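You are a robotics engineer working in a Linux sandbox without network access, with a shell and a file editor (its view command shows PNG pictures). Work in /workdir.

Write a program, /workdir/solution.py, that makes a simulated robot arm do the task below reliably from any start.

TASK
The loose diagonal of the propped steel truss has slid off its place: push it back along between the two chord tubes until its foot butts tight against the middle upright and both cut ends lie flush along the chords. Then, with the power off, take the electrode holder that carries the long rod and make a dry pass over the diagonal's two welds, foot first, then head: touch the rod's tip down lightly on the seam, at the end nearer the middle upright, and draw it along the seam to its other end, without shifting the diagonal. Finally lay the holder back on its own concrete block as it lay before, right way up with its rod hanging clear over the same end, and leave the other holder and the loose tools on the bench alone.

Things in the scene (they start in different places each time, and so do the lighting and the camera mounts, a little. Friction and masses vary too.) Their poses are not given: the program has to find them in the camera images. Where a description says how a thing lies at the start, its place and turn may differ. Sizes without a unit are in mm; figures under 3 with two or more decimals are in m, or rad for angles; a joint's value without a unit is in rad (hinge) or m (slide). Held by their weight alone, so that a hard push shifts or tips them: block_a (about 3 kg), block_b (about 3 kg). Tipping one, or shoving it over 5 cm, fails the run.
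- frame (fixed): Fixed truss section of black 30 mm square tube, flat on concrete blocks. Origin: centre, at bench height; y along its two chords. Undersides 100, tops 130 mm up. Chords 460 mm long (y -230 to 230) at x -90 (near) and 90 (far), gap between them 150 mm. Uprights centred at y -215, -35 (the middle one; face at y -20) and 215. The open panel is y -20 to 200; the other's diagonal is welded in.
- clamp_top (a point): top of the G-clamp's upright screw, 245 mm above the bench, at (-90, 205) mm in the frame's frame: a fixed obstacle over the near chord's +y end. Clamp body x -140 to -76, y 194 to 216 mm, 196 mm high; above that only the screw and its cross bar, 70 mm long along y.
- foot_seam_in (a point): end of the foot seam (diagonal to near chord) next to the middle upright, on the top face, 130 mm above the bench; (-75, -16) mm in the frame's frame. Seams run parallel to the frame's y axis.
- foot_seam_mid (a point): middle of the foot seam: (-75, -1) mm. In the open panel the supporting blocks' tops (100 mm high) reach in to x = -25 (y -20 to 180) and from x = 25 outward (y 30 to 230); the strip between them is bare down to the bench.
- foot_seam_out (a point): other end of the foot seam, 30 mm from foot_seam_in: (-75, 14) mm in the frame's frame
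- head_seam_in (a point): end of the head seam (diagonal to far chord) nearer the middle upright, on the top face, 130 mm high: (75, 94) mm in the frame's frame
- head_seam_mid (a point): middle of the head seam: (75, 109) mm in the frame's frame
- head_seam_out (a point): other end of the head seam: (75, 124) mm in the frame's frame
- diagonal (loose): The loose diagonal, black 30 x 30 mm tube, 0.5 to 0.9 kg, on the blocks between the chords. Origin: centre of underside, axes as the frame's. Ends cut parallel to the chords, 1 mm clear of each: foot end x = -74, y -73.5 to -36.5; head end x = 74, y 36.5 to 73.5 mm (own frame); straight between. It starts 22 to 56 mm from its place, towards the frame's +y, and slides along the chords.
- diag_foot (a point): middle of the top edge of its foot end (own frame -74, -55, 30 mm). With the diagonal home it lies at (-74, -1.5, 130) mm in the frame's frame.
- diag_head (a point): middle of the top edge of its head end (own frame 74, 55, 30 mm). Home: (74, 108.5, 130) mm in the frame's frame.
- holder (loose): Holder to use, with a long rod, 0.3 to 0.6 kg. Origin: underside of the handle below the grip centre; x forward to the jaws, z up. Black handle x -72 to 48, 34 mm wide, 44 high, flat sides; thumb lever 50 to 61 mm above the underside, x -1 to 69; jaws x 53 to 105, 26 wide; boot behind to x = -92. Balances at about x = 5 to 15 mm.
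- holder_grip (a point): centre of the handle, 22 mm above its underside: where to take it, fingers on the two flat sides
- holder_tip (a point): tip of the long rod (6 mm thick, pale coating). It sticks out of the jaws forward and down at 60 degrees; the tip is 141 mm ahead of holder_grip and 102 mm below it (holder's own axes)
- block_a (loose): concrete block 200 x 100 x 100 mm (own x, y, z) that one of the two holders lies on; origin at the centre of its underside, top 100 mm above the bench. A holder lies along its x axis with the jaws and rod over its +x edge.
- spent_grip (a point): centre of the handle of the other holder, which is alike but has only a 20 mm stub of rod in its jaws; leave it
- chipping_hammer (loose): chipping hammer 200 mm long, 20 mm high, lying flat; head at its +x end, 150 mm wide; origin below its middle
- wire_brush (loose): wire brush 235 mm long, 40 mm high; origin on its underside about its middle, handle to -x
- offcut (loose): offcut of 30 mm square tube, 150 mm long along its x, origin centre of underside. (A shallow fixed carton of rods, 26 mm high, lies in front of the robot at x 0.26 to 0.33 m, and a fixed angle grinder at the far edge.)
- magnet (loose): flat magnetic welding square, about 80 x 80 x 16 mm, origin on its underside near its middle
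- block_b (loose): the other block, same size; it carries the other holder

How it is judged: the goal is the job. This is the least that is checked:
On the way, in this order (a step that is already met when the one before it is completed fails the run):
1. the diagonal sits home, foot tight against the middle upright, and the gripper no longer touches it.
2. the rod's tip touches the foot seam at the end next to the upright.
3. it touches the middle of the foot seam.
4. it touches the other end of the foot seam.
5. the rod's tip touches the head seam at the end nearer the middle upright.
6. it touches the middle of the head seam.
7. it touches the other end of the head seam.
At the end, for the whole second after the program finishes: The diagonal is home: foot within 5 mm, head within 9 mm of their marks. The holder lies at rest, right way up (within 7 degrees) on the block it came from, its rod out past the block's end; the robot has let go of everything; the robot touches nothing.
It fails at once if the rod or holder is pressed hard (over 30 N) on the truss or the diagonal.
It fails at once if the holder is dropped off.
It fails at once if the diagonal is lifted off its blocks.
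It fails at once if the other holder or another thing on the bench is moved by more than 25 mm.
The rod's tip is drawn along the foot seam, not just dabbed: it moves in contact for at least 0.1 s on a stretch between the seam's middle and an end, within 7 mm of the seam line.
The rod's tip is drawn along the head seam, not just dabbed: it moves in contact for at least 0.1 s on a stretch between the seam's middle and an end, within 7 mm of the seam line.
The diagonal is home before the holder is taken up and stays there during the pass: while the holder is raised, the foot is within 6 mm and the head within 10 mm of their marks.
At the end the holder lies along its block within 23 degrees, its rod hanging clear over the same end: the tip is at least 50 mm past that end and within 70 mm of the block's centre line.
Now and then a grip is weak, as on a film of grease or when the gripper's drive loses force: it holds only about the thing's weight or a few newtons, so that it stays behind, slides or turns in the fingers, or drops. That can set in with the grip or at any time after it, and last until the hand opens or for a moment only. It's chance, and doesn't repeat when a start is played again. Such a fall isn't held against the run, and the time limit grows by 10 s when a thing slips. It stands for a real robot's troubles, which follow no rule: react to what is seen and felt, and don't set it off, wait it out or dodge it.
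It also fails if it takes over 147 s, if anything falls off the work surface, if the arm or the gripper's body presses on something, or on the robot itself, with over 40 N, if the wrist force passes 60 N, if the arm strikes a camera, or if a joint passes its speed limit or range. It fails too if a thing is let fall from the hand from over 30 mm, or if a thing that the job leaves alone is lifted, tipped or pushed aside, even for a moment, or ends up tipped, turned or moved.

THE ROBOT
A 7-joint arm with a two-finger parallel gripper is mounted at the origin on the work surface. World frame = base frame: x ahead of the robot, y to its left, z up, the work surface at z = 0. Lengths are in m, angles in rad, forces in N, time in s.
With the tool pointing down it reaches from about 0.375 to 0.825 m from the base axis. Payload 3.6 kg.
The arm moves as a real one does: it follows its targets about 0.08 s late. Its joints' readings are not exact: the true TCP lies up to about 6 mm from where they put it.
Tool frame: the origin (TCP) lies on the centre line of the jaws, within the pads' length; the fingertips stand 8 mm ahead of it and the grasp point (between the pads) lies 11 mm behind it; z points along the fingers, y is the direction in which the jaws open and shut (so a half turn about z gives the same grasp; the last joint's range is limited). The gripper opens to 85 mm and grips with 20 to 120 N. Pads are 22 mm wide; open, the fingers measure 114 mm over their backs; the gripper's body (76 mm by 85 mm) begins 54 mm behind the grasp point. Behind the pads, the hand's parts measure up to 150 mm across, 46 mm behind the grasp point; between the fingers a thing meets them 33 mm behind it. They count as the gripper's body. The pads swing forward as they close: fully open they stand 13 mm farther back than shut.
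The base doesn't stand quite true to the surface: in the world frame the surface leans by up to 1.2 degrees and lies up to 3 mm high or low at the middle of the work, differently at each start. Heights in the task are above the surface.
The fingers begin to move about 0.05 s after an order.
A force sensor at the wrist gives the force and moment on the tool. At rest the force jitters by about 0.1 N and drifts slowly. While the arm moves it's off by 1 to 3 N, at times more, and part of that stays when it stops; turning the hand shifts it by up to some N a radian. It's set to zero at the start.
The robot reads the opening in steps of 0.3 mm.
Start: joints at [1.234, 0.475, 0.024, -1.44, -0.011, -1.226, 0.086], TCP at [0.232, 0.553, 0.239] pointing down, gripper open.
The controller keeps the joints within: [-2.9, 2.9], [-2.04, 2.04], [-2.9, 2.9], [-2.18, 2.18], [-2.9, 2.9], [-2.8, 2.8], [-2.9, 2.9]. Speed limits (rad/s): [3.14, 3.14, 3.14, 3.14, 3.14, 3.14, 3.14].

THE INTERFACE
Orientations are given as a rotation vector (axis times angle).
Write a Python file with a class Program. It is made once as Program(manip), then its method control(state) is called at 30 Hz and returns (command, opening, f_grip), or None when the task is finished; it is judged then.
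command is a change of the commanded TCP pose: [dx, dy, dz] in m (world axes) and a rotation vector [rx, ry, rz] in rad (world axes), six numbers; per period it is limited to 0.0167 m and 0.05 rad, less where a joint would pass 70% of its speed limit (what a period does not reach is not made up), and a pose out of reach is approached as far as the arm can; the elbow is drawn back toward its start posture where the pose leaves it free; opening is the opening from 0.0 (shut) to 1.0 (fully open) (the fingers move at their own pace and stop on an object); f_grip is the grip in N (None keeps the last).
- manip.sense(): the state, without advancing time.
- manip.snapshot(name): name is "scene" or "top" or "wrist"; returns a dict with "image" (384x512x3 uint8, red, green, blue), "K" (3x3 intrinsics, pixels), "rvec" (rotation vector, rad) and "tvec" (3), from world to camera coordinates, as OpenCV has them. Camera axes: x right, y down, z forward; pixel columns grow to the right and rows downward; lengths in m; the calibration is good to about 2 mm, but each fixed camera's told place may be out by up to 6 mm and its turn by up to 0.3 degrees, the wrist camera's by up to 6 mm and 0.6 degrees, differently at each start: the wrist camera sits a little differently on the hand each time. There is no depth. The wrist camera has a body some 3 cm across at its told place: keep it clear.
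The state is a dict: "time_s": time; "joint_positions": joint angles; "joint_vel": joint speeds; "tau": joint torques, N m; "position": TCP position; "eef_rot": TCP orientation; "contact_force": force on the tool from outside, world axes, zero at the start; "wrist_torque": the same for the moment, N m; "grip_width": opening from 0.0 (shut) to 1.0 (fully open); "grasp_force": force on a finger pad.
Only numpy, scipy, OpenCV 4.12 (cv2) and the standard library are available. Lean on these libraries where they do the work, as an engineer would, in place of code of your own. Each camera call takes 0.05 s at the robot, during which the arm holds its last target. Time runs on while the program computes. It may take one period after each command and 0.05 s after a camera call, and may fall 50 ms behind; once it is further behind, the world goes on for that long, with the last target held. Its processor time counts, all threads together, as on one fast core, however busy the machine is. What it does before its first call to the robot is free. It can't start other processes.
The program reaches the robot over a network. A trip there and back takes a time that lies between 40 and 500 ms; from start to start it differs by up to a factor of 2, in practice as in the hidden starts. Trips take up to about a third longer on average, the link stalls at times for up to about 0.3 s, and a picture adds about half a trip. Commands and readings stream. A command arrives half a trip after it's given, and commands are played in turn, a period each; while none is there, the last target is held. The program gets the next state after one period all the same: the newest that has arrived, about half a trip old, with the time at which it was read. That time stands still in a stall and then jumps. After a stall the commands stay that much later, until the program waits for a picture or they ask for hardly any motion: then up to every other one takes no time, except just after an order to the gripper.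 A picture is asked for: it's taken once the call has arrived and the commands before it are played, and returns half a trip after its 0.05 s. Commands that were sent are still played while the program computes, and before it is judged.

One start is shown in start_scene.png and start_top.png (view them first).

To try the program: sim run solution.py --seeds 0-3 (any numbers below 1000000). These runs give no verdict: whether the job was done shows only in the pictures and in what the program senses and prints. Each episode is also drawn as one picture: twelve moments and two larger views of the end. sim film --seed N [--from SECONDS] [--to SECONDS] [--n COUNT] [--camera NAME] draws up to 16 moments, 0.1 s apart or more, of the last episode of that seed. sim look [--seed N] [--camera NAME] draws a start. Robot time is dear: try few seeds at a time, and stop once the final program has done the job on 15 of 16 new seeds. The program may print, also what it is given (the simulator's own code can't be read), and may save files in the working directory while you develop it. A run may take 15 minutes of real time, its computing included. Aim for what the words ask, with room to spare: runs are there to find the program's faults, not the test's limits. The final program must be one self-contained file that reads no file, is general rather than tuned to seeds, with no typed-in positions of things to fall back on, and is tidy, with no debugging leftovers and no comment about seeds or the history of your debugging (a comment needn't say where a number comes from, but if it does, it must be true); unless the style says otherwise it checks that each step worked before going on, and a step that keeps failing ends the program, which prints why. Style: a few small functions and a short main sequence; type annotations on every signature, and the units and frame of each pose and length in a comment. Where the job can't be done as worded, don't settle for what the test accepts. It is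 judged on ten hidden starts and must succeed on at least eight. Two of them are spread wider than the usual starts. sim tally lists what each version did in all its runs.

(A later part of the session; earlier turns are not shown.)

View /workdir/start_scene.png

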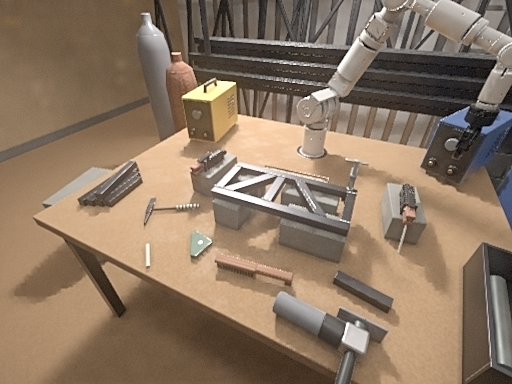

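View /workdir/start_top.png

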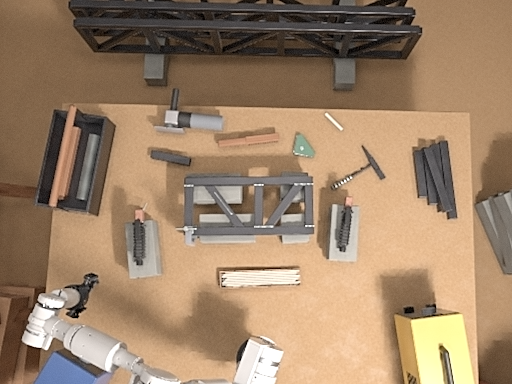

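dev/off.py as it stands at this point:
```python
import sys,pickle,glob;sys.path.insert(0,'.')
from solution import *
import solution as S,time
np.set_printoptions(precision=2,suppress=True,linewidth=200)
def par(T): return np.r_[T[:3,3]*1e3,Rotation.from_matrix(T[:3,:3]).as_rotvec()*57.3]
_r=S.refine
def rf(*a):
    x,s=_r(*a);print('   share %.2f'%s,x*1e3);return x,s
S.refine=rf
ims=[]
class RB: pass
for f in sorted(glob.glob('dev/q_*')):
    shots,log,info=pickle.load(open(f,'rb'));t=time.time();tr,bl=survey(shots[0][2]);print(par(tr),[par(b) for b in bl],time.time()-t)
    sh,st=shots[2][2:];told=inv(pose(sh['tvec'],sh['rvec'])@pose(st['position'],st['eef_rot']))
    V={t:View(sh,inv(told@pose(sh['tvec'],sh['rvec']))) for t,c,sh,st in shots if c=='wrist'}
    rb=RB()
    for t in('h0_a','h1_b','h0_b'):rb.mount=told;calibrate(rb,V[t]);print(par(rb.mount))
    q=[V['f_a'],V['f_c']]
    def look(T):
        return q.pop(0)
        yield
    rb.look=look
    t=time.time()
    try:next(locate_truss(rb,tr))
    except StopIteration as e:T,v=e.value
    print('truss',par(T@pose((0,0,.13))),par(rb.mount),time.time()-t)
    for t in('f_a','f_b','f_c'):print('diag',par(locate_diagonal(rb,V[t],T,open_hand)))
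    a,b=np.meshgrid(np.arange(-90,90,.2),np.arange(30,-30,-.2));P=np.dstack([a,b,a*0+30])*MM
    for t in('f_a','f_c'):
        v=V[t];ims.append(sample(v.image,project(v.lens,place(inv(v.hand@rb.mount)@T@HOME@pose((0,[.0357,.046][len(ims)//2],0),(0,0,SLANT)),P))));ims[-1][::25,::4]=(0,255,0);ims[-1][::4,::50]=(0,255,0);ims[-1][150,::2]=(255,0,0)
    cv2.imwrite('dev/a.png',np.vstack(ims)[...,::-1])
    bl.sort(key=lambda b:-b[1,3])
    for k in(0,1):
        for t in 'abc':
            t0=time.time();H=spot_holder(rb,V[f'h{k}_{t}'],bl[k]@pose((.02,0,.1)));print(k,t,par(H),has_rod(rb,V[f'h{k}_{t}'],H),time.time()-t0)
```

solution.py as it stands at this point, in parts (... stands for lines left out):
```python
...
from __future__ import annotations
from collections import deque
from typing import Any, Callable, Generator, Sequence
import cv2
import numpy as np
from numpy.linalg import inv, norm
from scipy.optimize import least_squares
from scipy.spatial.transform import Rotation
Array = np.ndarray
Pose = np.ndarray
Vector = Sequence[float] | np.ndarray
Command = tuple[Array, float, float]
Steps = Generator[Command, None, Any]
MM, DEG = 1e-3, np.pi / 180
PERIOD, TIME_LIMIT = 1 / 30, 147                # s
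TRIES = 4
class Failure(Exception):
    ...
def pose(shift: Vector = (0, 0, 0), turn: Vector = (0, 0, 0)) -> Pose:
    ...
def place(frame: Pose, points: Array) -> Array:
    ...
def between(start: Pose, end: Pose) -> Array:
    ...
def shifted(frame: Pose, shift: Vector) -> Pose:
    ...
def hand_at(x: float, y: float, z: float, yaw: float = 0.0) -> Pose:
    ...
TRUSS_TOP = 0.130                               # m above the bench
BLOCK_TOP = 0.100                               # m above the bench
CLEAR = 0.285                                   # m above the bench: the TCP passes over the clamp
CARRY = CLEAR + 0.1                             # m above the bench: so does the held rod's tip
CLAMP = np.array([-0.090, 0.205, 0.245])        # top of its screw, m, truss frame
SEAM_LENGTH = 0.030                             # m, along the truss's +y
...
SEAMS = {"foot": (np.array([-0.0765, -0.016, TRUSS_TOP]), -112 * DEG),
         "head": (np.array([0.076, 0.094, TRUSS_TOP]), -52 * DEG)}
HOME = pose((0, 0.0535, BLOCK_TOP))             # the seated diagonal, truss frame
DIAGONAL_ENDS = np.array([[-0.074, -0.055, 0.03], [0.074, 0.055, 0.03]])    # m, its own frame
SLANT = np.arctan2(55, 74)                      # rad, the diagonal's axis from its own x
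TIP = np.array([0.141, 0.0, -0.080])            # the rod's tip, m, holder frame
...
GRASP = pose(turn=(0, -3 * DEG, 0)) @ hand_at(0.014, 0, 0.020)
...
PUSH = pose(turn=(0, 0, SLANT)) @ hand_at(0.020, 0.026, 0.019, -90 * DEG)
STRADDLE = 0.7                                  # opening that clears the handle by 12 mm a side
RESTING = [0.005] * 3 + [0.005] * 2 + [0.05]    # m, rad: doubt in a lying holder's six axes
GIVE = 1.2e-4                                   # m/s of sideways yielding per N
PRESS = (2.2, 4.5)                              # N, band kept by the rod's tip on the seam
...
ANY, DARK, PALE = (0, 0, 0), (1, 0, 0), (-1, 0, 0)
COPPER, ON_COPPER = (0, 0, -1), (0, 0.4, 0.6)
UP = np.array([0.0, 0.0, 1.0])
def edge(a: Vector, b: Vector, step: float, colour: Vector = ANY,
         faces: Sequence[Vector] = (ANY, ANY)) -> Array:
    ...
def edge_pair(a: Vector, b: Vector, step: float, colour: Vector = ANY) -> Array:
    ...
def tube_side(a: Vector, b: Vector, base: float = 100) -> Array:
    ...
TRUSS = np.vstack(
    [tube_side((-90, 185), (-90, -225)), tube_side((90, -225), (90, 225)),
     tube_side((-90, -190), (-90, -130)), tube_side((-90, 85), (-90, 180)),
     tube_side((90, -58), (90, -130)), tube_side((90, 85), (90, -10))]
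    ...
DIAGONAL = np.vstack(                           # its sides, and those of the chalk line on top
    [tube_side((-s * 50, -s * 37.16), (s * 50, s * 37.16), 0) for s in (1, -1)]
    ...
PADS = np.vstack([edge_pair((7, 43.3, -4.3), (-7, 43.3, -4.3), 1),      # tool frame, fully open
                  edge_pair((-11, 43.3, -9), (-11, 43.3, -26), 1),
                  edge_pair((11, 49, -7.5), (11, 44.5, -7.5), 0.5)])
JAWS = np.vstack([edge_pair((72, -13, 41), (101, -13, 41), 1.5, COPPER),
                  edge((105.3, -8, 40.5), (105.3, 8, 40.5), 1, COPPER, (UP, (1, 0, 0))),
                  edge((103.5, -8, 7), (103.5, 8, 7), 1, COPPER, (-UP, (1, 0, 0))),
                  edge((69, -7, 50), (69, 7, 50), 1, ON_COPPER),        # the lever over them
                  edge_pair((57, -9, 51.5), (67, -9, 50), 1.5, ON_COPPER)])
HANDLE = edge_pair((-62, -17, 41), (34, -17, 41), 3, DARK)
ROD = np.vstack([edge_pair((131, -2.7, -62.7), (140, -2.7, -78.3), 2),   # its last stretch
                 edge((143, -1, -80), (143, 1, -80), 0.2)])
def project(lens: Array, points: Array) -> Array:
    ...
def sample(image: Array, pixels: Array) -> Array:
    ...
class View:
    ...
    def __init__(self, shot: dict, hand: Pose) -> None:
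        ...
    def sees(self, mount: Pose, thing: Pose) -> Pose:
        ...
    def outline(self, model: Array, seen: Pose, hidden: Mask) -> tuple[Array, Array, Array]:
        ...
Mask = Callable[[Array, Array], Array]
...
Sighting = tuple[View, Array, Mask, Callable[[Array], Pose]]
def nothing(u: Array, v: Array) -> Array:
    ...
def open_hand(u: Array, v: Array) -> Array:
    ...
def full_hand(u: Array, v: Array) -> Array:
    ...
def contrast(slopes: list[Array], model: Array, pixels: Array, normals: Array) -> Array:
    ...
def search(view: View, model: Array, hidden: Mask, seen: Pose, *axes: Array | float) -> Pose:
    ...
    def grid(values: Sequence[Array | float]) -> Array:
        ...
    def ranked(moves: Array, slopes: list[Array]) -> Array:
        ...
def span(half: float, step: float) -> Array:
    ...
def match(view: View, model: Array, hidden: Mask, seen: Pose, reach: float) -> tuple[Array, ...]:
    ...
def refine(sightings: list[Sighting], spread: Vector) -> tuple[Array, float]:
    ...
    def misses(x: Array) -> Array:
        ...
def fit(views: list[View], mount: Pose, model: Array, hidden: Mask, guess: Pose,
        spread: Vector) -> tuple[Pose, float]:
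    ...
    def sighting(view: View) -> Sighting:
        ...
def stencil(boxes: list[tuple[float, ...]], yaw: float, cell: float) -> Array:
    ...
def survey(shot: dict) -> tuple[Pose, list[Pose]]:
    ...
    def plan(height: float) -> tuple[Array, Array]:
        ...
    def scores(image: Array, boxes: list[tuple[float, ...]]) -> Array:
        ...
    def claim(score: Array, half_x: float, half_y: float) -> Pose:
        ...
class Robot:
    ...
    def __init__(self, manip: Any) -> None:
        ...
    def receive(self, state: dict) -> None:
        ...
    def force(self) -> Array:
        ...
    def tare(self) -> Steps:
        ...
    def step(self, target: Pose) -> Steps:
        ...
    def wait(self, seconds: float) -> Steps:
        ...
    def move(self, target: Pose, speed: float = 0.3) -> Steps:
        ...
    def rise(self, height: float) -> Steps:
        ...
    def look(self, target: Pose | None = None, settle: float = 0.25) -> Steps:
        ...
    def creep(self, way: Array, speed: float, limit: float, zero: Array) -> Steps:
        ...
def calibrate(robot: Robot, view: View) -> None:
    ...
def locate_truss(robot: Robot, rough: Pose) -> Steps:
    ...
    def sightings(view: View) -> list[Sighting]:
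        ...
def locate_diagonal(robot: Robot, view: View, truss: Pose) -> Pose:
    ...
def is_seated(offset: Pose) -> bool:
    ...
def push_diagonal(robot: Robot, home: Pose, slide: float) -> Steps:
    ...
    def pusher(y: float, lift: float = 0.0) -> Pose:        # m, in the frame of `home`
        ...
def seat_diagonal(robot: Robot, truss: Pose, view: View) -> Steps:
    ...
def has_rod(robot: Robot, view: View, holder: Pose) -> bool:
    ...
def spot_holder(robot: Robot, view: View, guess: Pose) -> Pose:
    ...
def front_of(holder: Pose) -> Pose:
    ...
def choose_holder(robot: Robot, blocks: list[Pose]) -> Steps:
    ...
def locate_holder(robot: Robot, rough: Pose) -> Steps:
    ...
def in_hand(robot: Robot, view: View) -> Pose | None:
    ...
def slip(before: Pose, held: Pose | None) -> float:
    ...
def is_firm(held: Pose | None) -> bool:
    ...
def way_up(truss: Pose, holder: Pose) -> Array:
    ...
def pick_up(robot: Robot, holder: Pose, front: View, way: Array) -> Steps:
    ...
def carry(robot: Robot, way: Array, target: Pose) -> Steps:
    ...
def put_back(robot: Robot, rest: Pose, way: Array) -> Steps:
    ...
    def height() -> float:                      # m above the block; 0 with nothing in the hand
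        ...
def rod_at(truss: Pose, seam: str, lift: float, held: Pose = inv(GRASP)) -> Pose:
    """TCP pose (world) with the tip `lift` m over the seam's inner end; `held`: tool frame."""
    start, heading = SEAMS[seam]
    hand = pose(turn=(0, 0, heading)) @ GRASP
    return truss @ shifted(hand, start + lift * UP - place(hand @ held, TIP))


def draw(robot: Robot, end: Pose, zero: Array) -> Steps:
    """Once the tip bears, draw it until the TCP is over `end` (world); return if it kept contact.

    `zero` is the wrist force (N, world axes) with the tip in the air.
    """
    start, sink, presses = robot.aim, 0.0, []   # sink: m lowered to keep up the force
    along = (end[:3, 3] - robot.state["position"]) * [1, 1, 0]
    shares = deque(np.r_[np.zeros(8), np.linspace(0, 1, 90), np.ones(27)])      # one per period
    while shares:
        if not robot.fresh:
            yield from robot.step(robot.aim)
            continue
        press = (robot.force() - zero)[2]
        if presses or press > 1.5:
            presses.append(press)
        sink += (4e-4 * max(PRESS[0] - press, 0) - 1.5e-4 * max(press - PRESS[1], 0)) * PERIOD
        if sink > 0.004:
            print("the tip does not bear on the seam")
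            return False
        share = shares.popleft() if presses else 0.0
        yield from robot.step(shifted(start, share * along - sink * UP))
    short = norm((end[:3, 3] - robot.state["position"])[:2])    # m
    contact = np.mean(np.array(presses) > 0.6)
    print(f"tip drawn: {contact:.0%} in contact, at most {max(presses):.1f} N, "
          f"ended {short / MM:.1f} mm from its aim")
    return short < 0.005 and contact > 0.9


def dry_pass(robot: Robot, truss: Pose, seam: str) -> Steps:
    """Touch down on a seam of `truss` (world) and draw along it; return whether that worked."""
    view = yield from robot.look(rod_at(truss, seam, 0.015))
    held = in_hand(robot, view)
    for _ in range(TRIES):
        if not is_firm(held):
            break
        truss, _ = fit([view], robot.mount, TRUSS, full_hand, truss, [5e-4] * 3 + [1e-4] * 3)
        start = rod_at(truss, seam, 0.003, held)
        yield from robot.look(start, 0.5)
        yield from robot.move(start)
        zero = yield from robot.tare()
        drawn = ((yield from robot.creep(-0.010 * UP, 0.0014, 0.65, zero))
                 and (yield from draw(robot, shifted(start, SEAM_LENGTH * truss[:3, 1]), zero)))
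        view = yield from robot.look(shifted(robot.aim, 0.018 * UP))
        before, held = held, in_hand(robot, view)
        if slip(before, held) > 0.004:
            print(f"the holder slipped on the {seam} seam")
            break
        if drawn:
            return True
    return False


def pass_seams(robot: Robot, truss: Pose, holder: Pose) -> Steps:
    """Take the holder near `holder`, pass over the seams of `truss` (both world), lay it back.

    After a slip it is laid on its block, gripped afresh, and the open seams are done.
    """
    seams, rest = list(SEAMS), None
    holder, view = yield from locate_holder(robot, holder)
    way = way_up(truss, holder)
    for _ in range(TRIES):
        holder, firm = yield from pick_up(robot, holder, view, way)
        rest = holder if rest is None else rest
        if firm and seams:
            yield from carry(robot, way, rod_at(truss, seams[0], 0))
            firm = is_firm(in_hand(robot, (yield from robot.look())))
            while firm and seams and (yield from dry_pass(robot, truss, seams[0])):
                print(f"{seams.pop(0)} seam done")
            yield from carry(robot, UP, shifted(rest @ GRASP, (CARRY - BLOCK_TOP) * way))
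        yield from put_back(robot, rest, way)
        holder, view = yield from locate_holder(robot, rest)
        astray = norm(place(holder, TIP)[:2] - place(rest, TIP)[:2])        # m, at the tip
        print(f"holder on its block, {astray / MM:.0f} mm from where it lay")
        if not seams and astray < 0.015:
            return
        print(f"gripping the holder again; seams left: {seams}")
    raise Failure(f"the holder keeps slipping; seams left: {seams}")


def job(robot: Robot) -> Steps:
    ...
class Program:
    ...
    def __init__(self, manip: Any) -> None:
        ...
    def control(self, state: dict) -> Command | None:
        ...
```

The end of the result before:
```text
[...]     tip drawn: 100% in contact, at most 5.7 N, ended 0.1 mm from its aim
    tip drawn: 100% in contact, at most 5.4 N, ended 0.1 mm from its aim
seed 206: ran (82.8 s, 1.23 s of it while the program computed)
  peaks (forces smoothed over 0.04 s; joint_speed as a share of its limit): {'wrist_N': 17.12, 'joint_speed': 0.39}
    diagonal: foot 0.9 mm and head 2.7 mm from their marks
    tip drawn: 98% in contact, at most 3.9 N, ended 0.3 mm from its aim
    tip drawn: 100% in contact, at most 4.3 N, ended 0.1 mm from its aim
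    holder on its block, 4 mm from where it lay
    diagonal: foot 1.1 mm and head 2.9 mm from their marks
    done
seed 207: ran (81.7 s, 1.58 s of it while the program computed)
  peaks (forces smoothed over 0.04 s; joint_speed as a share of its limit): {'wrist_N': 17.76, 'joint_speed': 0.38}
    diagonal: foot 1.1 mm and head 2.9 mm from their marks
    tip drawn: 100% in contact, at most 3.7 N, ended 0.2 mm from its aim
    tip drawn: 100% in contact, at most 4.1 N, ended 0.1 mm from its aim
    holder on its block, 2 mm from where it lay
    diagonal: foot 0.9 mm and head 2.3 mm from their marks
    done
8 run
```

```bash
cd /workdir; sim film --seed 205 --from 24 --to 156 --n 16 --camera wrist; sim film --seed 203 --from 28 --to 58 --n 16 --camera wrist; python3 -c "
import cv2,numpy as np,glob,os
f=[max(glob.glob(f'pics/part_*_{s}.png'),key=os.path.getmtime) for s in (205,203)]
cv2.imwrite('dev/a.png',np.vstack([cv2.imread(x) for x in f]))"
```

View /workdir/dev/a.png

```text
picture: /workdir/pics/part_3_205.png
picture: /workdir/pics/part_4_203.png
```

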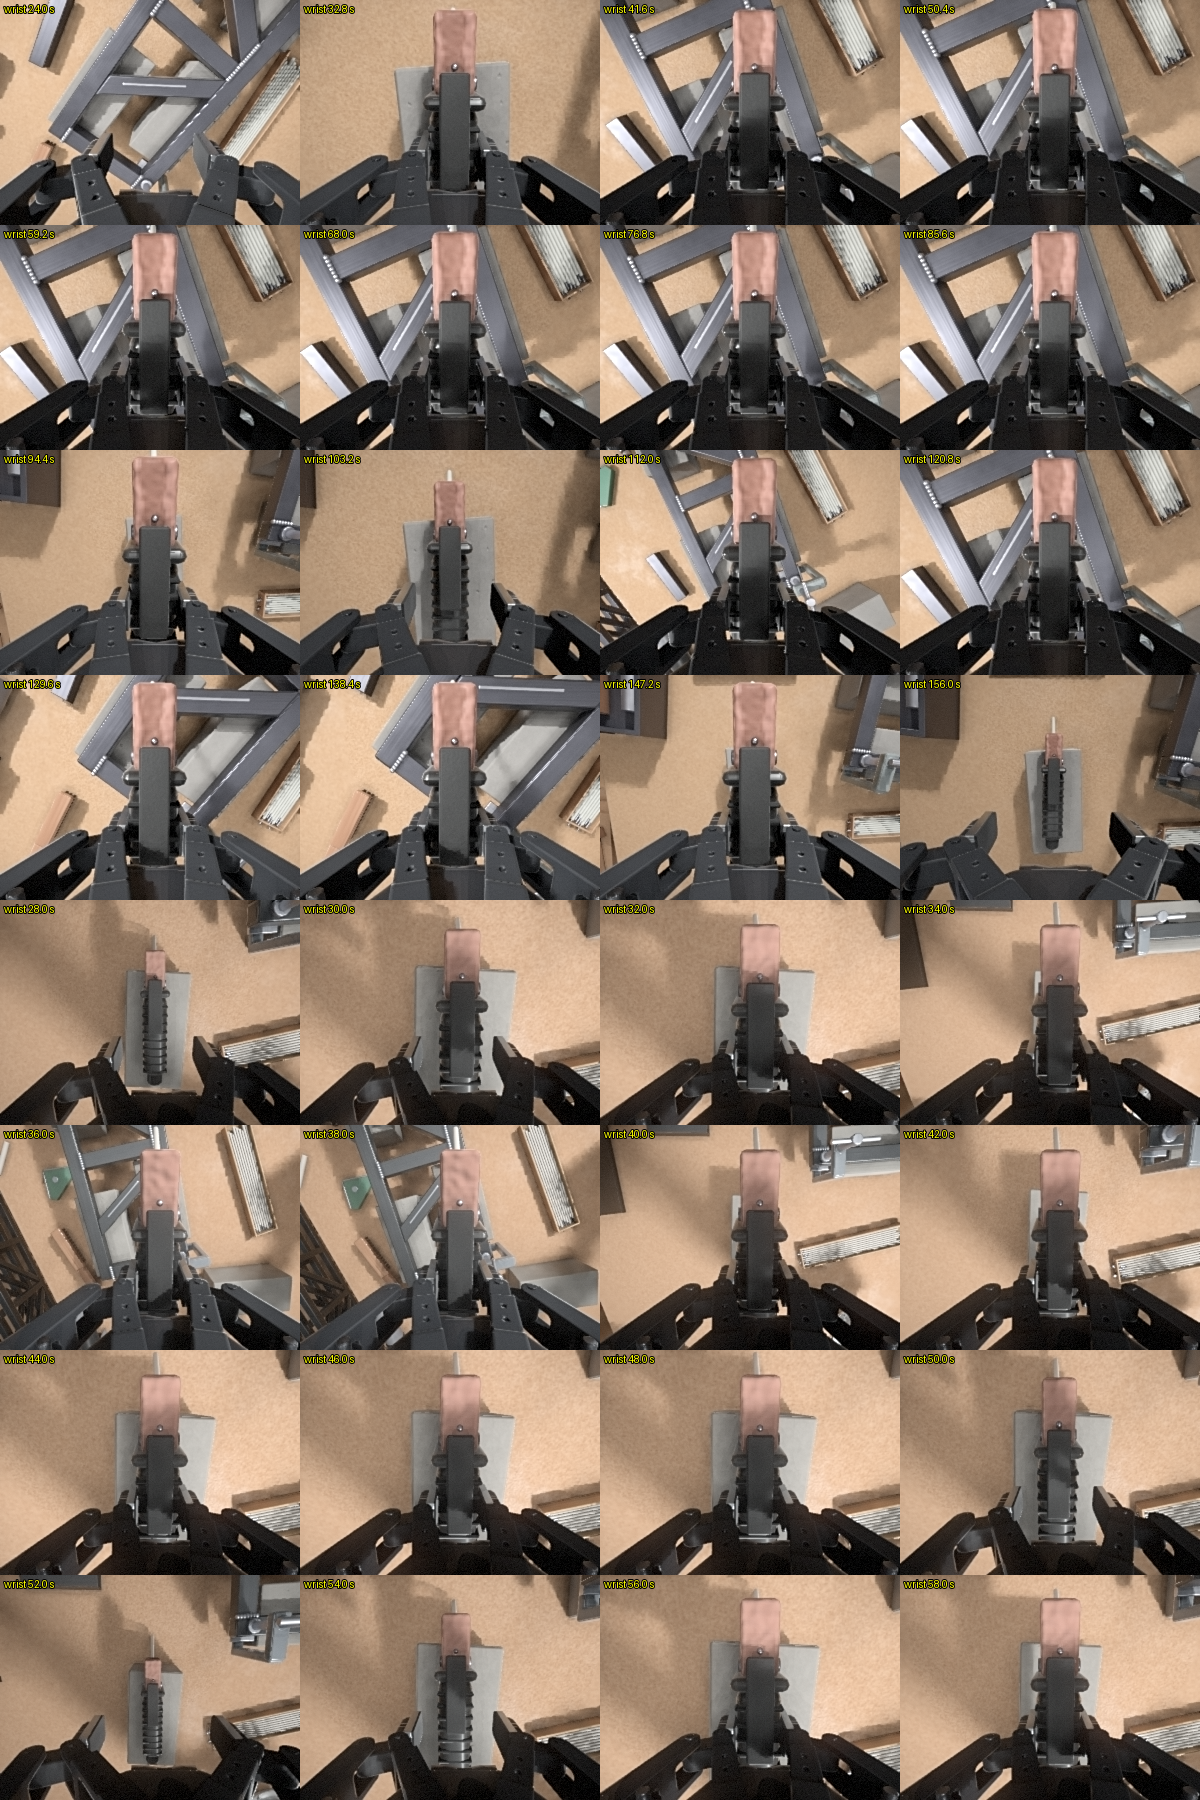

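```bash
cd /workdir; python3 - <<'E'
s=open('solution.py').read()
def rep(a,b,new):
    global s
    i=s.index(a);j=s.index(b,i);s=s[:i]+new+s[j:]
rep("def draw(","def pass_seams(",'''def draw(robot: Robot, end: Pose, zero: Array) -> Steps:
    """Draw the touching tip until the TCP is over `end` (world); return if it kept contact.

    `zero` is the wrist force (N, world axes) with the tip in the air.
    """
    start, sink, presses = robot.aim, 0.0, []   # sink: m lowered to keep up the force
    along = (end[:3, 3] - robot.state["position"]) * [1, 1, 0]
    for share in np.r_[np.zeros(10), np.linspace(0, 1, 90), np.ones(27)]:       # one per period
        while not robot.fresh:
            yield from robot.step(robot.aim)
        press = (robot.force() - zero)[2]
        presses.append(press)
        sink += (4e-4 * max(PRESS[0] - press, 0) - 1.5e-4 * max(press - PRESS[1], 0)) * PERIOD
        if sink > 0.003:
            print("the tip has stopped bearing on the seam")
            return False
        yield from robot.step(shifted(start, share * along - sink * UP))
    short = norm((end[:3, 3] - robot.state["position"])[:2])    # m
    contact = np.mean(np.array(presses) > 0.6)
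    print(f"tip drawn: {contact:.0%} in contact, at most {max(presses):.1f} N, "
          f"ended {short / MM:.1f} mm from its aim")
    return short < 0.005 and contact > 0.9


def dry_pass(robot: Robot, truss: Pose, seam: str) -> Steps:
    """Touch down on a seam of `truss` (world) and draw along it; return whether that worked.

    A tip that meets no resistance where the steel is means the holder turns in the fingers.
    """
    view = yield from robot.look(rod_at(truss, seam, 0.015))
    held = in_hand(robot, view)
    for _ in range(2):
        if not is_firm(held):
            break
        truss, _ = fit([view], robot.mount, TRUSS, full_hand, truss, [5e-4] * 3 + [1e-4] * 3)
        start = rod_at(truss, seam, 0.003, held)
        end = shifted(start, SEAM_LENGTH * truss[:3, 1])
        yield from robot.look(start, 0.5)
        yield from robot.move(start)
        zero = yield from robot.tare()
        bears = yield from robot.creep(-0.009 * UP, 0.0013, 1.2, zero)
        drawn = bears and (yield from draw(robot, end, zero))
        view = yield from robot.look(shifted(robot.aim, 0.018 * UP))
        before, held = held, in_hand(robot, view)
        if not bears or slip(before, held) > 0.004:
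            print(f"the holder gave way on the {seam} seam")
            break
        if drawn:
            return True
    return False


''')
open('solution.py','w').write(s)
E
awk 'length>100{print FNR": "length}' solution.py; python3 -c "import solution"; md5sum solution.py; sim run solution.py --seeds 300-307 | tee dev/final1.txt | grep -v -E "printed|drawn, picture|seam done"
```

```text
b7bb64be7b922ebd5a82d73f4a55c0b8  solution.py
seed 300: ran (122.13 s, 1.76 s of it while the program computed)
  peaks (forces smoothed over 0.04 s; joint_speed as a share of its limit): {'wrist_N': 16.99, 'joint_speed': 0.52}
    diagonal: foot 0.7 mm and head 1.9 mm from their marks
    tip drawn: 100% in contact, at most 5.2 N, ended 1.8 mm from its aim
    the holder gave way on the foot seam
    holder on its block, 5 mm from where it lay
    gripping the holder again; seams left: ['foot', 'head']
    tip drawn: 100% in contact, at most 3.8 N, ended 0.0 mm from its aim
    tip drawn: 100% in contact, at most 5.1 N, ended 0.0 mm from its aim
    holder on its block, 1 mm from where it lay
    diagonal: foot 0.7 mm and head 2.0 mm from their marks
    done
seed 301: ran (95.74 s, 1.56 s of it while the program computed)
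  peaks (forces smoothed over 0.04 s; joint_speed as a share of its limit): {'wrist_N': 17.45, 'joint_speed': 0.39}
    diagonal: foot 1.0 mm and head 2.6 mm from their marks
    the holder sits 16 mm off
    the holder sits 16 mm off
    holder on its block, 1 mm from where it lay
    gripping the holder again; seams left: ['foot', 'head']
    tip drawn: 100% in contact, at most 5.2 N, ended 0.7 mm from its aim
    tip drawn: 100% in contact, at most 3.3 N, ended 0.1 mm from its aim
    holder on its block, 1 mm from where it lay
    diagonal: foot 1.0 mm and head 2.6 mm from their marks
    done
seed 302: ran (83.74 s, 1.14 s of it while the program computed)
  peaks (forces smoothed over 0.04 s; joint_speed as a share of its limit): {'wrist_N': 18.86, 'joint_speed': 0.4}
    diagonal: foot 1.0 mm and head 3.1 mm from their marks
    tip drawn: 100% in contact, at most 4.7 N, ended 0.2 mm from its aim
    tip drawn: 100% in contact, at most 5.1 N, ended 0.3 mm from its aim
    holder on its block, 3 mm from where it lay
    diagonal: foot 1.0 mm and head 3.1 mm from their marks
    done
seed 303: ran (74.81 s, 1.08 s of it while the program computed)
  peaks (forces smoothed over 0.04 s; joint_speed as a share of its limit): {'wrist_N': 17.76, 'joint_speed': 0.4}
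    diagonal: foot 1.0 mm and head 2.1 mm from their marks
    tip drawn: 100% in contact, at most 4.1 N, ended 0.2 mm from its aim
    tip drawn: 100% in contact, at most 3.8 N, ended 0.3 mm from its aim
    holder on its block, 1 mm from where it lay
    diagonal: foot 1.3 mm and head 3.1 mm from their marks
    done
seed 304: ran (81.13 s, 2.12 s of it while the program computed)
  peaks (forces smoothed over 0.04 s; joint_speed as a share of its limit): {'wrist_N': 18.87, 'joint_speed': 0.4}
    diagonal: foot 0.9 mm and head 2.2 mm from their marks
    tip drawn: 100% in contact, at most 5.2 N, ended 0.2 mm from its aim
    tip drawn: 100% in contact, at most 5.0 N, ended 0.1 mm from its aim
    holder on its block, 3 mm from where it lay
    diagonal: foot 0.9 mm and head 2.0 mm from their marks
    done
seed 305: ran (126.23 s, 2.19 s of it while the program computed)
  peaks (forces smoothed over 0.04 s; joint_speed as a share of its limit): {'wrist_N': 18.24, 'joint_speed': 0.45}
    diagonal: foot 0.9 mm and head 2.6 mm from their marks
    the holder gave way on the foot seam
    the holder sits 13 mm off
    holder on its block, 1 mm from where it lay
    gripping the holder again; seams left: ['foot', 'head']
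    tip drawn: 100% in contact, at most 5.9 N, ended 0.6 mm from its aim
    tip drawn: 94% in contact, at most 4.9 N, ended 4.5 mm from its aim
    holder on its block, 0 mm from where it lay
    diagonal: foot 0.9 mm and head 2.7 mm from their marks
    done
seed 306: ran (86.59 s, 1.05 s of it while the program computed)
  peaks (forces smoothed over 0.04 s; joint_speed as a share of its limit): {'wrist_N': 19.81, 'joint_speed': 0.39}
    diagonal: foot 0.8 mm and head 2.5 mm from their marks
    tip drawn: 100% in contact, at most 5.9 N, ended 0.6 mm from its aim
    tip drawn: 100% in contact, at most 6.1 N, ended 0.3 mm from its aim
    holder on its block, 2 mm from where it lay
    diagonal: foot 0.8 mm and head 2.6 mm from their marks
    done
seed 307: ran (82.51 s, 1.47 s of it while the program computed)
  peaks (forces smoothed over 0.04 s; joint_speed as a share of its limit): {'wrist_N': 19.22, 'joint_speed': 0.4}
    diagonal: foot 0.8 mm and head 1.9 mm from their marks
    tip drawn: 100% in contact, at most 5.1 N, ended 0.2 mm from its aim
    tip drawn: 100% in contact, at most 5.7 N, ended 0.5 mm from its aim
    holder on its block, 0 mm from where it lay
    diagonal: foot 0.7 mm and head 2.1 mm from their marks
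    done
8 run
```

```bash
cd /workdir; md5sum solution.py; sim run solution.py --seeds 308-315 | tee dev/final2.txt | grep -v -E "printed|drawn, picture|seam done"; python3 -c "
import cv2,numpy as np,glob,os
ims=[]
for s in range(300,316):
    im=cv2.imread(max(glob.glob(f'pics/film_*_{s}.png'),key=os.path.getmtime));t=im[675+110:675+360,600+90:600+500];t=cv2.resize(t,(500,305),interpolation=cv2.INTER_CUBIC);cv2.putText(t,str(s),(5,22),0,.8,(0,255,255),2);ims.append(t)
cv2.imwrite('dev/a.png',np.vstack([np.hstack(ims[i:i+4]) for i in range(0,16,4)]))"
```

View /workdir/dev/a.png

```text
b7bb64be7b922ebd5a82d73f4a55c0b8  solution.py
seed 308: ran (82.92 s, 2.13 s of it while the program computed)
  peaks (forces smoothed over 0.04 s; joint_speed as a share of its limit): {'wrist_N': 17.45, 'joint_speed': 0.51}
    diagonal: foot 0.9 mm and head 2.2 mm from their marks
    tip drawn: 100% in contact, at most 4.1 N, ended 0.2 mm from its aim
    tip drawn: 100% in contact, at most 4.1 N, ended 0.1 mm from its aim
    holder on its block, 0 mm from where it lay
    diagonal: foot 0.6 mm and head 1.9 mm from their marks
    done
seed 309: ran (89.51 s, 1.48 s of it while the program computed)
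  peaks (forces smoothed over 0.04 s; joint_speed as a share of its limit): {'wrist_N': 17.51, 'joint_speed': 0.46}
    diagonal: foot 0.7 mm and head 2.0 mm from their marks
    tip drawn: 100% in contact, at most 6.0 N, ended 0.7 mm from its aim
    tip drawn: 100% in contact, at most 8.6 N, ended 0.9 mm from its aim
    holder on its block, 0 mm from where it lay
    diagonal: foot 0.7 mm and head 2.1 mm from their marks
    done
seed 310: ran (78.17 s, 0.93 s of it while the program computed)
  peaks (forces smoothed over 0.04 s; joint_speed as a share of its limit): {'wrist_N': 17.93, 'joint_speed': 0.39}
    diagonal: foot 0.4 mm and head 1.0 mm from their marks
    tip drawn: 100% in contact, at most 3.6 N, ended 0.2 mm from its aim
    tip drawn: 100% in contact, at most 5.0 N, ended 0.4 mm from its aim
    holder on its block, 3 mm from where it lay
    diagonal: foot 0.6 mm and head 1.2 mm from their marks
    done
seed 311: ran (75.88 s, 2.1 s of it while the program computed)
  peaks (forces smoothed over 0.04 s; joint_speed as a share of its limit): {'wrist_N': 18.05, 'joint_speed': 0.39}
    diagonal: foot 1.9 mm and head 1.7 mm from their marks
    tip drawn: 98% in contact, at most 5.0 N, ended 2.6 mm from its aim
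    tip drawn: 100% in contact, at most 3.6 N, ended 0.3 mm from its aim
    holder on its block, 3 mm from where it lay
    diagonal: foot 2.1 mm and head 1.7 mm from their marks
    done
seed 312: ran (115.42 s, 1.63 s of it while the program computed)
  peaks (forces smoothed over 0.04 s; joint_speed as a share of its limit): {'wrist_N': 19.03, 'joint_speed': 0.39}
    diagonal: foot 0.8 mm and head 2.2 mm from their marks
    the holder sits 10 mm off
    holder on its block, 3 mm from where it lay
    gripping the holder again; seams left: ['foot', 'head']
    tip drawn: 100% in contact, at most 5.4 N, ended 0.1 mm from its aim
    tip drawn: 100% in contact, at most 5.9 N, ended 0.2 mm from its aim
    holder on its block, 3 mm from where it lay
    diagonal: foot 0.7 mm and head 2.0 mm from their marks
    done
seed 313: ran (88.56 s, 1.82 s of it while the program computed)
  peaks (forces smoothed over 0.04 s; joint_speed as a share of its limit): {'wrist_N': 18.59, 'joint_speed': 0.52}
    diagonal: foot 1.5 mm and head 3.2 mm from their marks
    tip drawn: 100% in contact, at most 3.9 N, ended 0.7 mm from its aim
    tip drawn: 100% in contact, at most 6.1 N, ended 1.0 mm from its aim
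    holder on its block, 0 mm from where it lay
    diagonal: foot 1.4 mm and head 3.0 mm from their marks
    done
seed 314: ran (81.14 s, 1.02 s of it while the program computed)
  peaks (forces smoothed over 0.04 s; joint_speed as a share of its limit): {'wrist_N': 18.9, 'joint_speed': 0.57}
    diagonal: foot 0.9 mm and head 2.4 mm from their marks
    tip drawn: 100% in contact, at most 5.6 N, ended 1.0 mm from its aim
    tip drawn: 100% in contact, at most 4.4 N, ended 0.1 mm from its aim
    holder on its block, 1 mm from where it lay
    diagonal: foot 0.8 mm and head 2.4 mm from their marks
    done
seed 315: ran (81.86 s, 1.04 s of it while the program computed)
  peaks (forces smoothed over 0.04 s; joint_speed as a share of its limit): {'wrist_N': 18.62, 'joint_speed': 0.55}
    diagonal: foot 0.9 mm and head 1.4 mm from their marks
    tip drawn: 100% in contact, at most 4.8 N, ended 0.5 mm from its aim
    tip drawn: 100% in contact, at most 4.7 N, ended 0.4 mm from its aim
    holder on its block, 1 mm from where it lay
    diagonal: foot 1.0 mm and head 1.5 mm from their marks
    done
8 run
```

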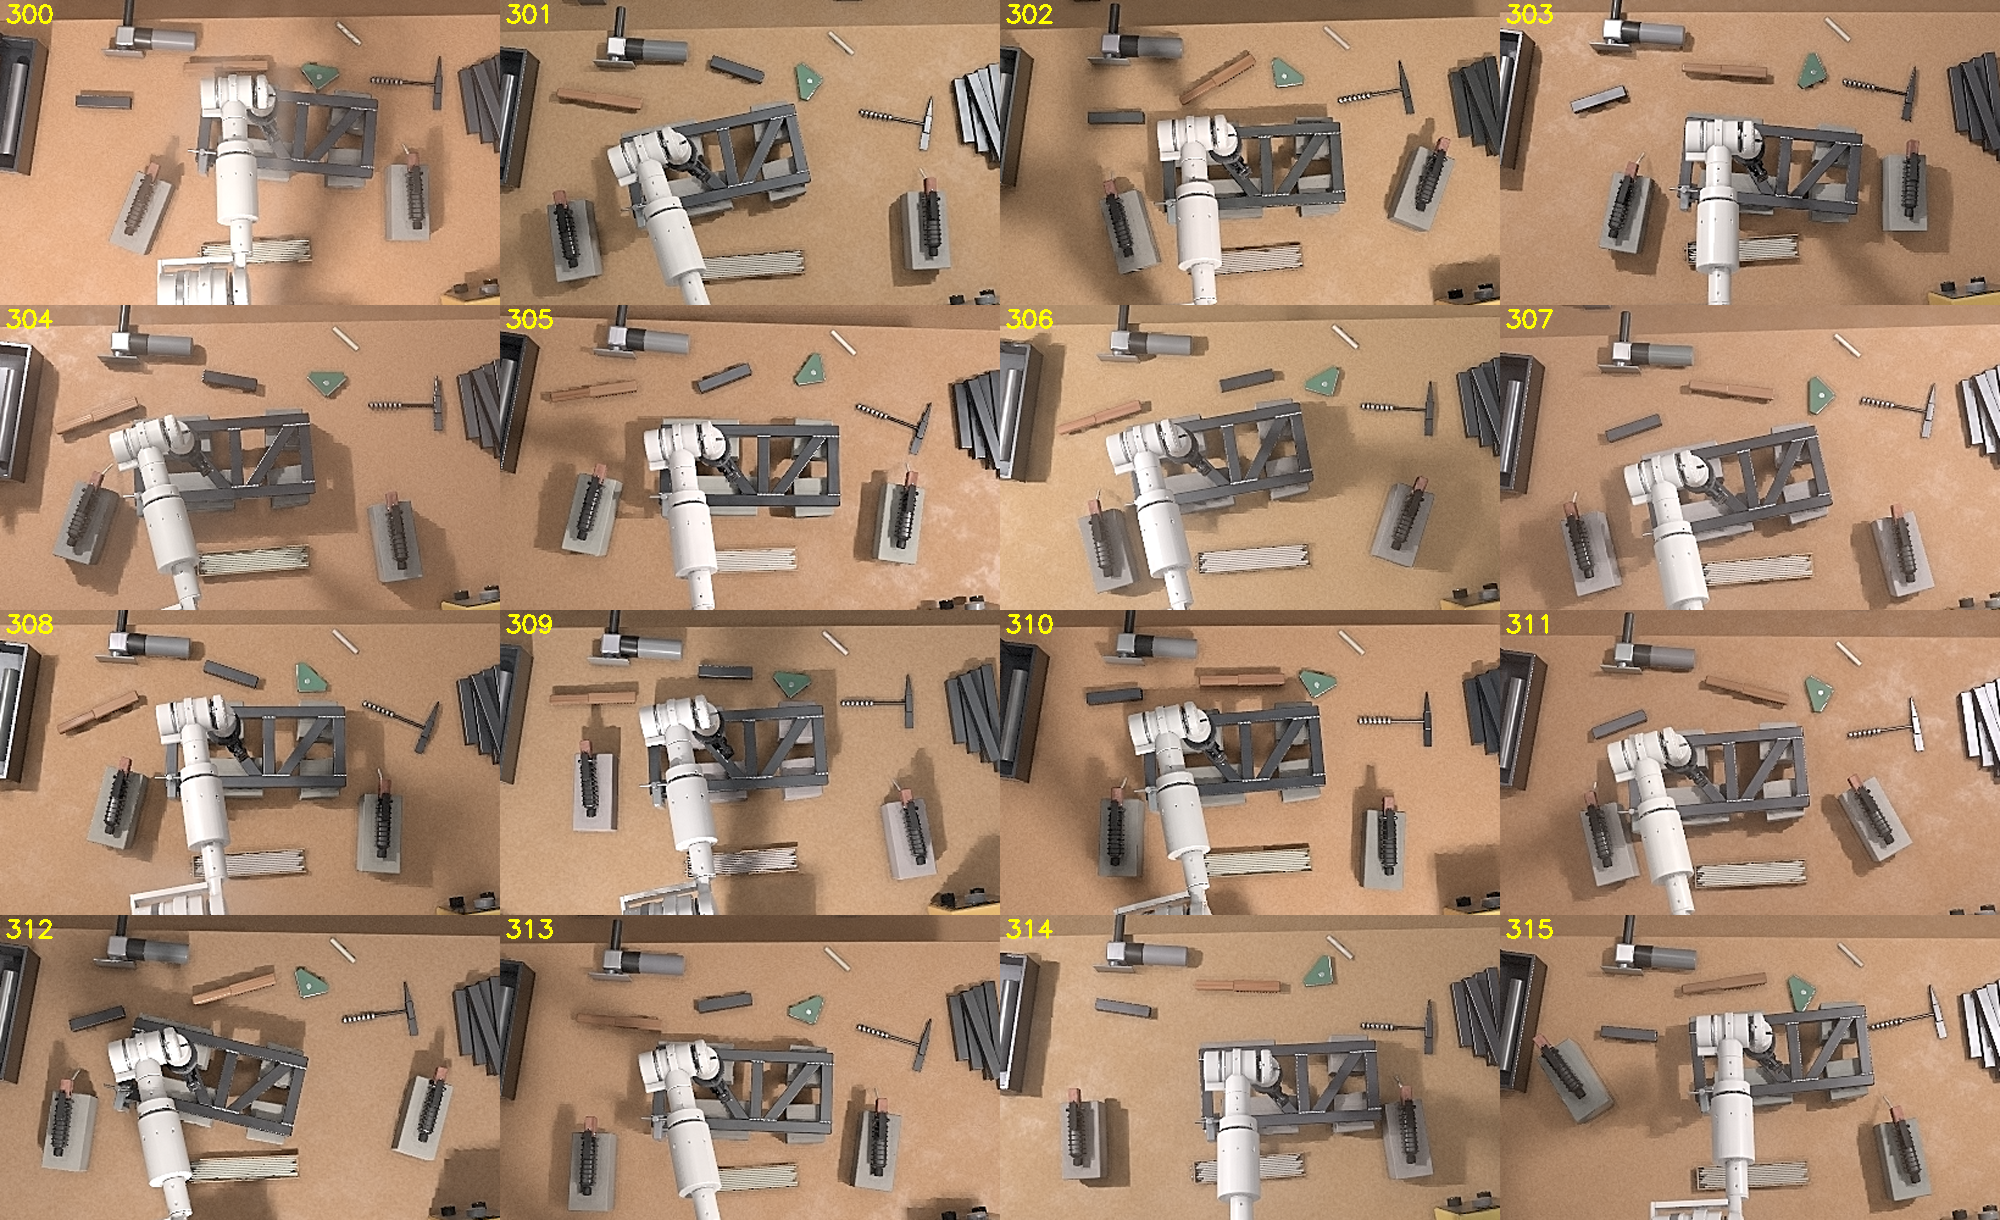

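```bash
cd /workdir; mv dbg.py probe.py dev/; rm -rf __pycache__; md5sum solution.py; wc -l solution.py; python3 - <<'E'
import ast
t=ast.parse(open('solution.py').read())
print('unannotated:',[f.name for f in ast.walk(t) if isinstance(f,ast.FunctionDef) and (f.returns is None or any(a.annotation is None for a in f.args.args if a.arg!='self'))])
E
grep -n -i -E "seed|debug|pickle|open\(" solution.py; sim tally | tail -40
```

```text
b7bb64be7b922ebd5a82d73f4a55c0b8  solution.py
745 solution.py
unannotated: []
versions 1-4: 5 runs
version 5, dbg.py: 4 runs, on seeds 2-5; peak wrist force 23 N, highest fall 0 mm, largest shift of a thing to be left alone 0 mm
version 6, dbg.py: 4 runs, on seeds 3-6; peak wrist force 29 N, highest fall 0 mm, largest shift of a thing to be left alone 0 mm
version 7, dbg.py: 2 runs, on seeds 4-5; peak wrist force 34 N, highest fall 0 mm, largest shift of a thing to be left alone 0 mm
version 8, dbg.py: 6 runs, on seeds 7-12; peak wrist force 20 N, highest fall 0 mm, largest shift of a thing to be left alone 0 mm
version 9, dbg.py: 1 runs, on seeds 7; peak wrist force 60 N, highest fall 0 mm, largest shift of a thing to be left alone 0 mm
version 10, dbg.py: 1 runs, on seeds 12; peak wrist force 18 N, highest fall 1 mm, largest shift of a thing to be left alone 0 mm
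version 11, dbg.py: 1 runs, on seeds 7; peak wrist force 18 N, highest fall 0 mm, largest shift of a thing to be left alone 0 mm
version 12, dbg.py: 1 runs, on seeds 5; peak wrist force 22 N, highest fall 0 mm, largest shift of a thing to be left alone 0 mm
version 13, solution.py: 8 runs, on seeds 100-107; peak wrist force 20 N, highest fall 1 mm, largest shift of a thing to be left alone 0 mm
version 14, dbg.py: 2 runs, on seeds 105-106; peak wrist force 18 N, highest fall 0 mm, largest shift of a thing to be left alone 0 mm
version 15, solution.py: 8 runs, on seeds 200-207; peak wrist force 18 N, highest fall 0 mm, largest shift of a thing to be left alone 0 mm
version 16, solution.py as it stands: 16 runs, on seeds 300-315; peak wrist force 20 N, highest fall 0 mm, largest shift of a thing to be left alone 0 mm
```

```bash
cd /workdir && md5sum solution.py && wc -l solution.py && sim tally | tail -30
```

```text
b7bb64be7b922ebd5a82d73f4a55c0b8  solution.py
745 solution.py
versions 1-4: 5 runs
version 5, dbg.py: 4 runs, on seeds 2-5; peak wrist force 23 N, highest fall 0 mm, largest shift of a thing to be left alone 0 mm
version 6, dbg.py: 4 runs, on seeds 3-6; peak wrist force 29 N, highest fall 0 mm, largest shift of a thing to be left alone 0 mm
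version 7, dbg.py: 2 runs, on seeds 4-5; peak wrist force 34 N, highest fall 0 mm, largest shift of a thing to be left alone 0 mm
version 8, dbg.py: 6 runs, on seeds 7-12; peak wrist force 20 N, highest fall 0 mm, largest shift of a thing to be left alone 0 mm
version 9, dbg.py: 1 runs, on seeds 7; peak wrist force 60 N, highest fall 0 mm, largest shift of a thing to be left alone 0 mm
version 10, dbg.py: 1 runs, on seeds 12; peak wrist force 18 N, highest fall 1 mm, largest shift of a thing to be left alone 0 mm
version 11, dbg.py: 1 runs, on seeds 7; peak wrist force 18 N, highest fall 0 mm, largest shift of a thing to be left alone 0 mm
version 12, dbg.py: 1 runs, on seeds 5; peak wrist force 22 N, highest fall 0 mm, largest shift of a thing to be left alone 0 mm
version 13, solution.py: 8 runs, on seeds 100-107; peak wrist force 20 N, highest fall 1 mm, largest shift of a thing to be left alone 0 mm
version 14, dbg.py: 2 runs, on seeds 105-106; peak wrist force 18 N, highest fall 0 mm, largest shift of a thing to be left alone 0 mm
version 15, solution.py: 8 runs, on seeds 200-207; peak wrist force 18 N, highest fall 0 mm, largest shift of a thing to be left alone 0 mm
version 16, solution.py as it stands: 16 runs, on seeds 300-315; peak wrist force 20 N, highest fall 0 mm, largest shift of a thing to be left alone 0 mm
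```

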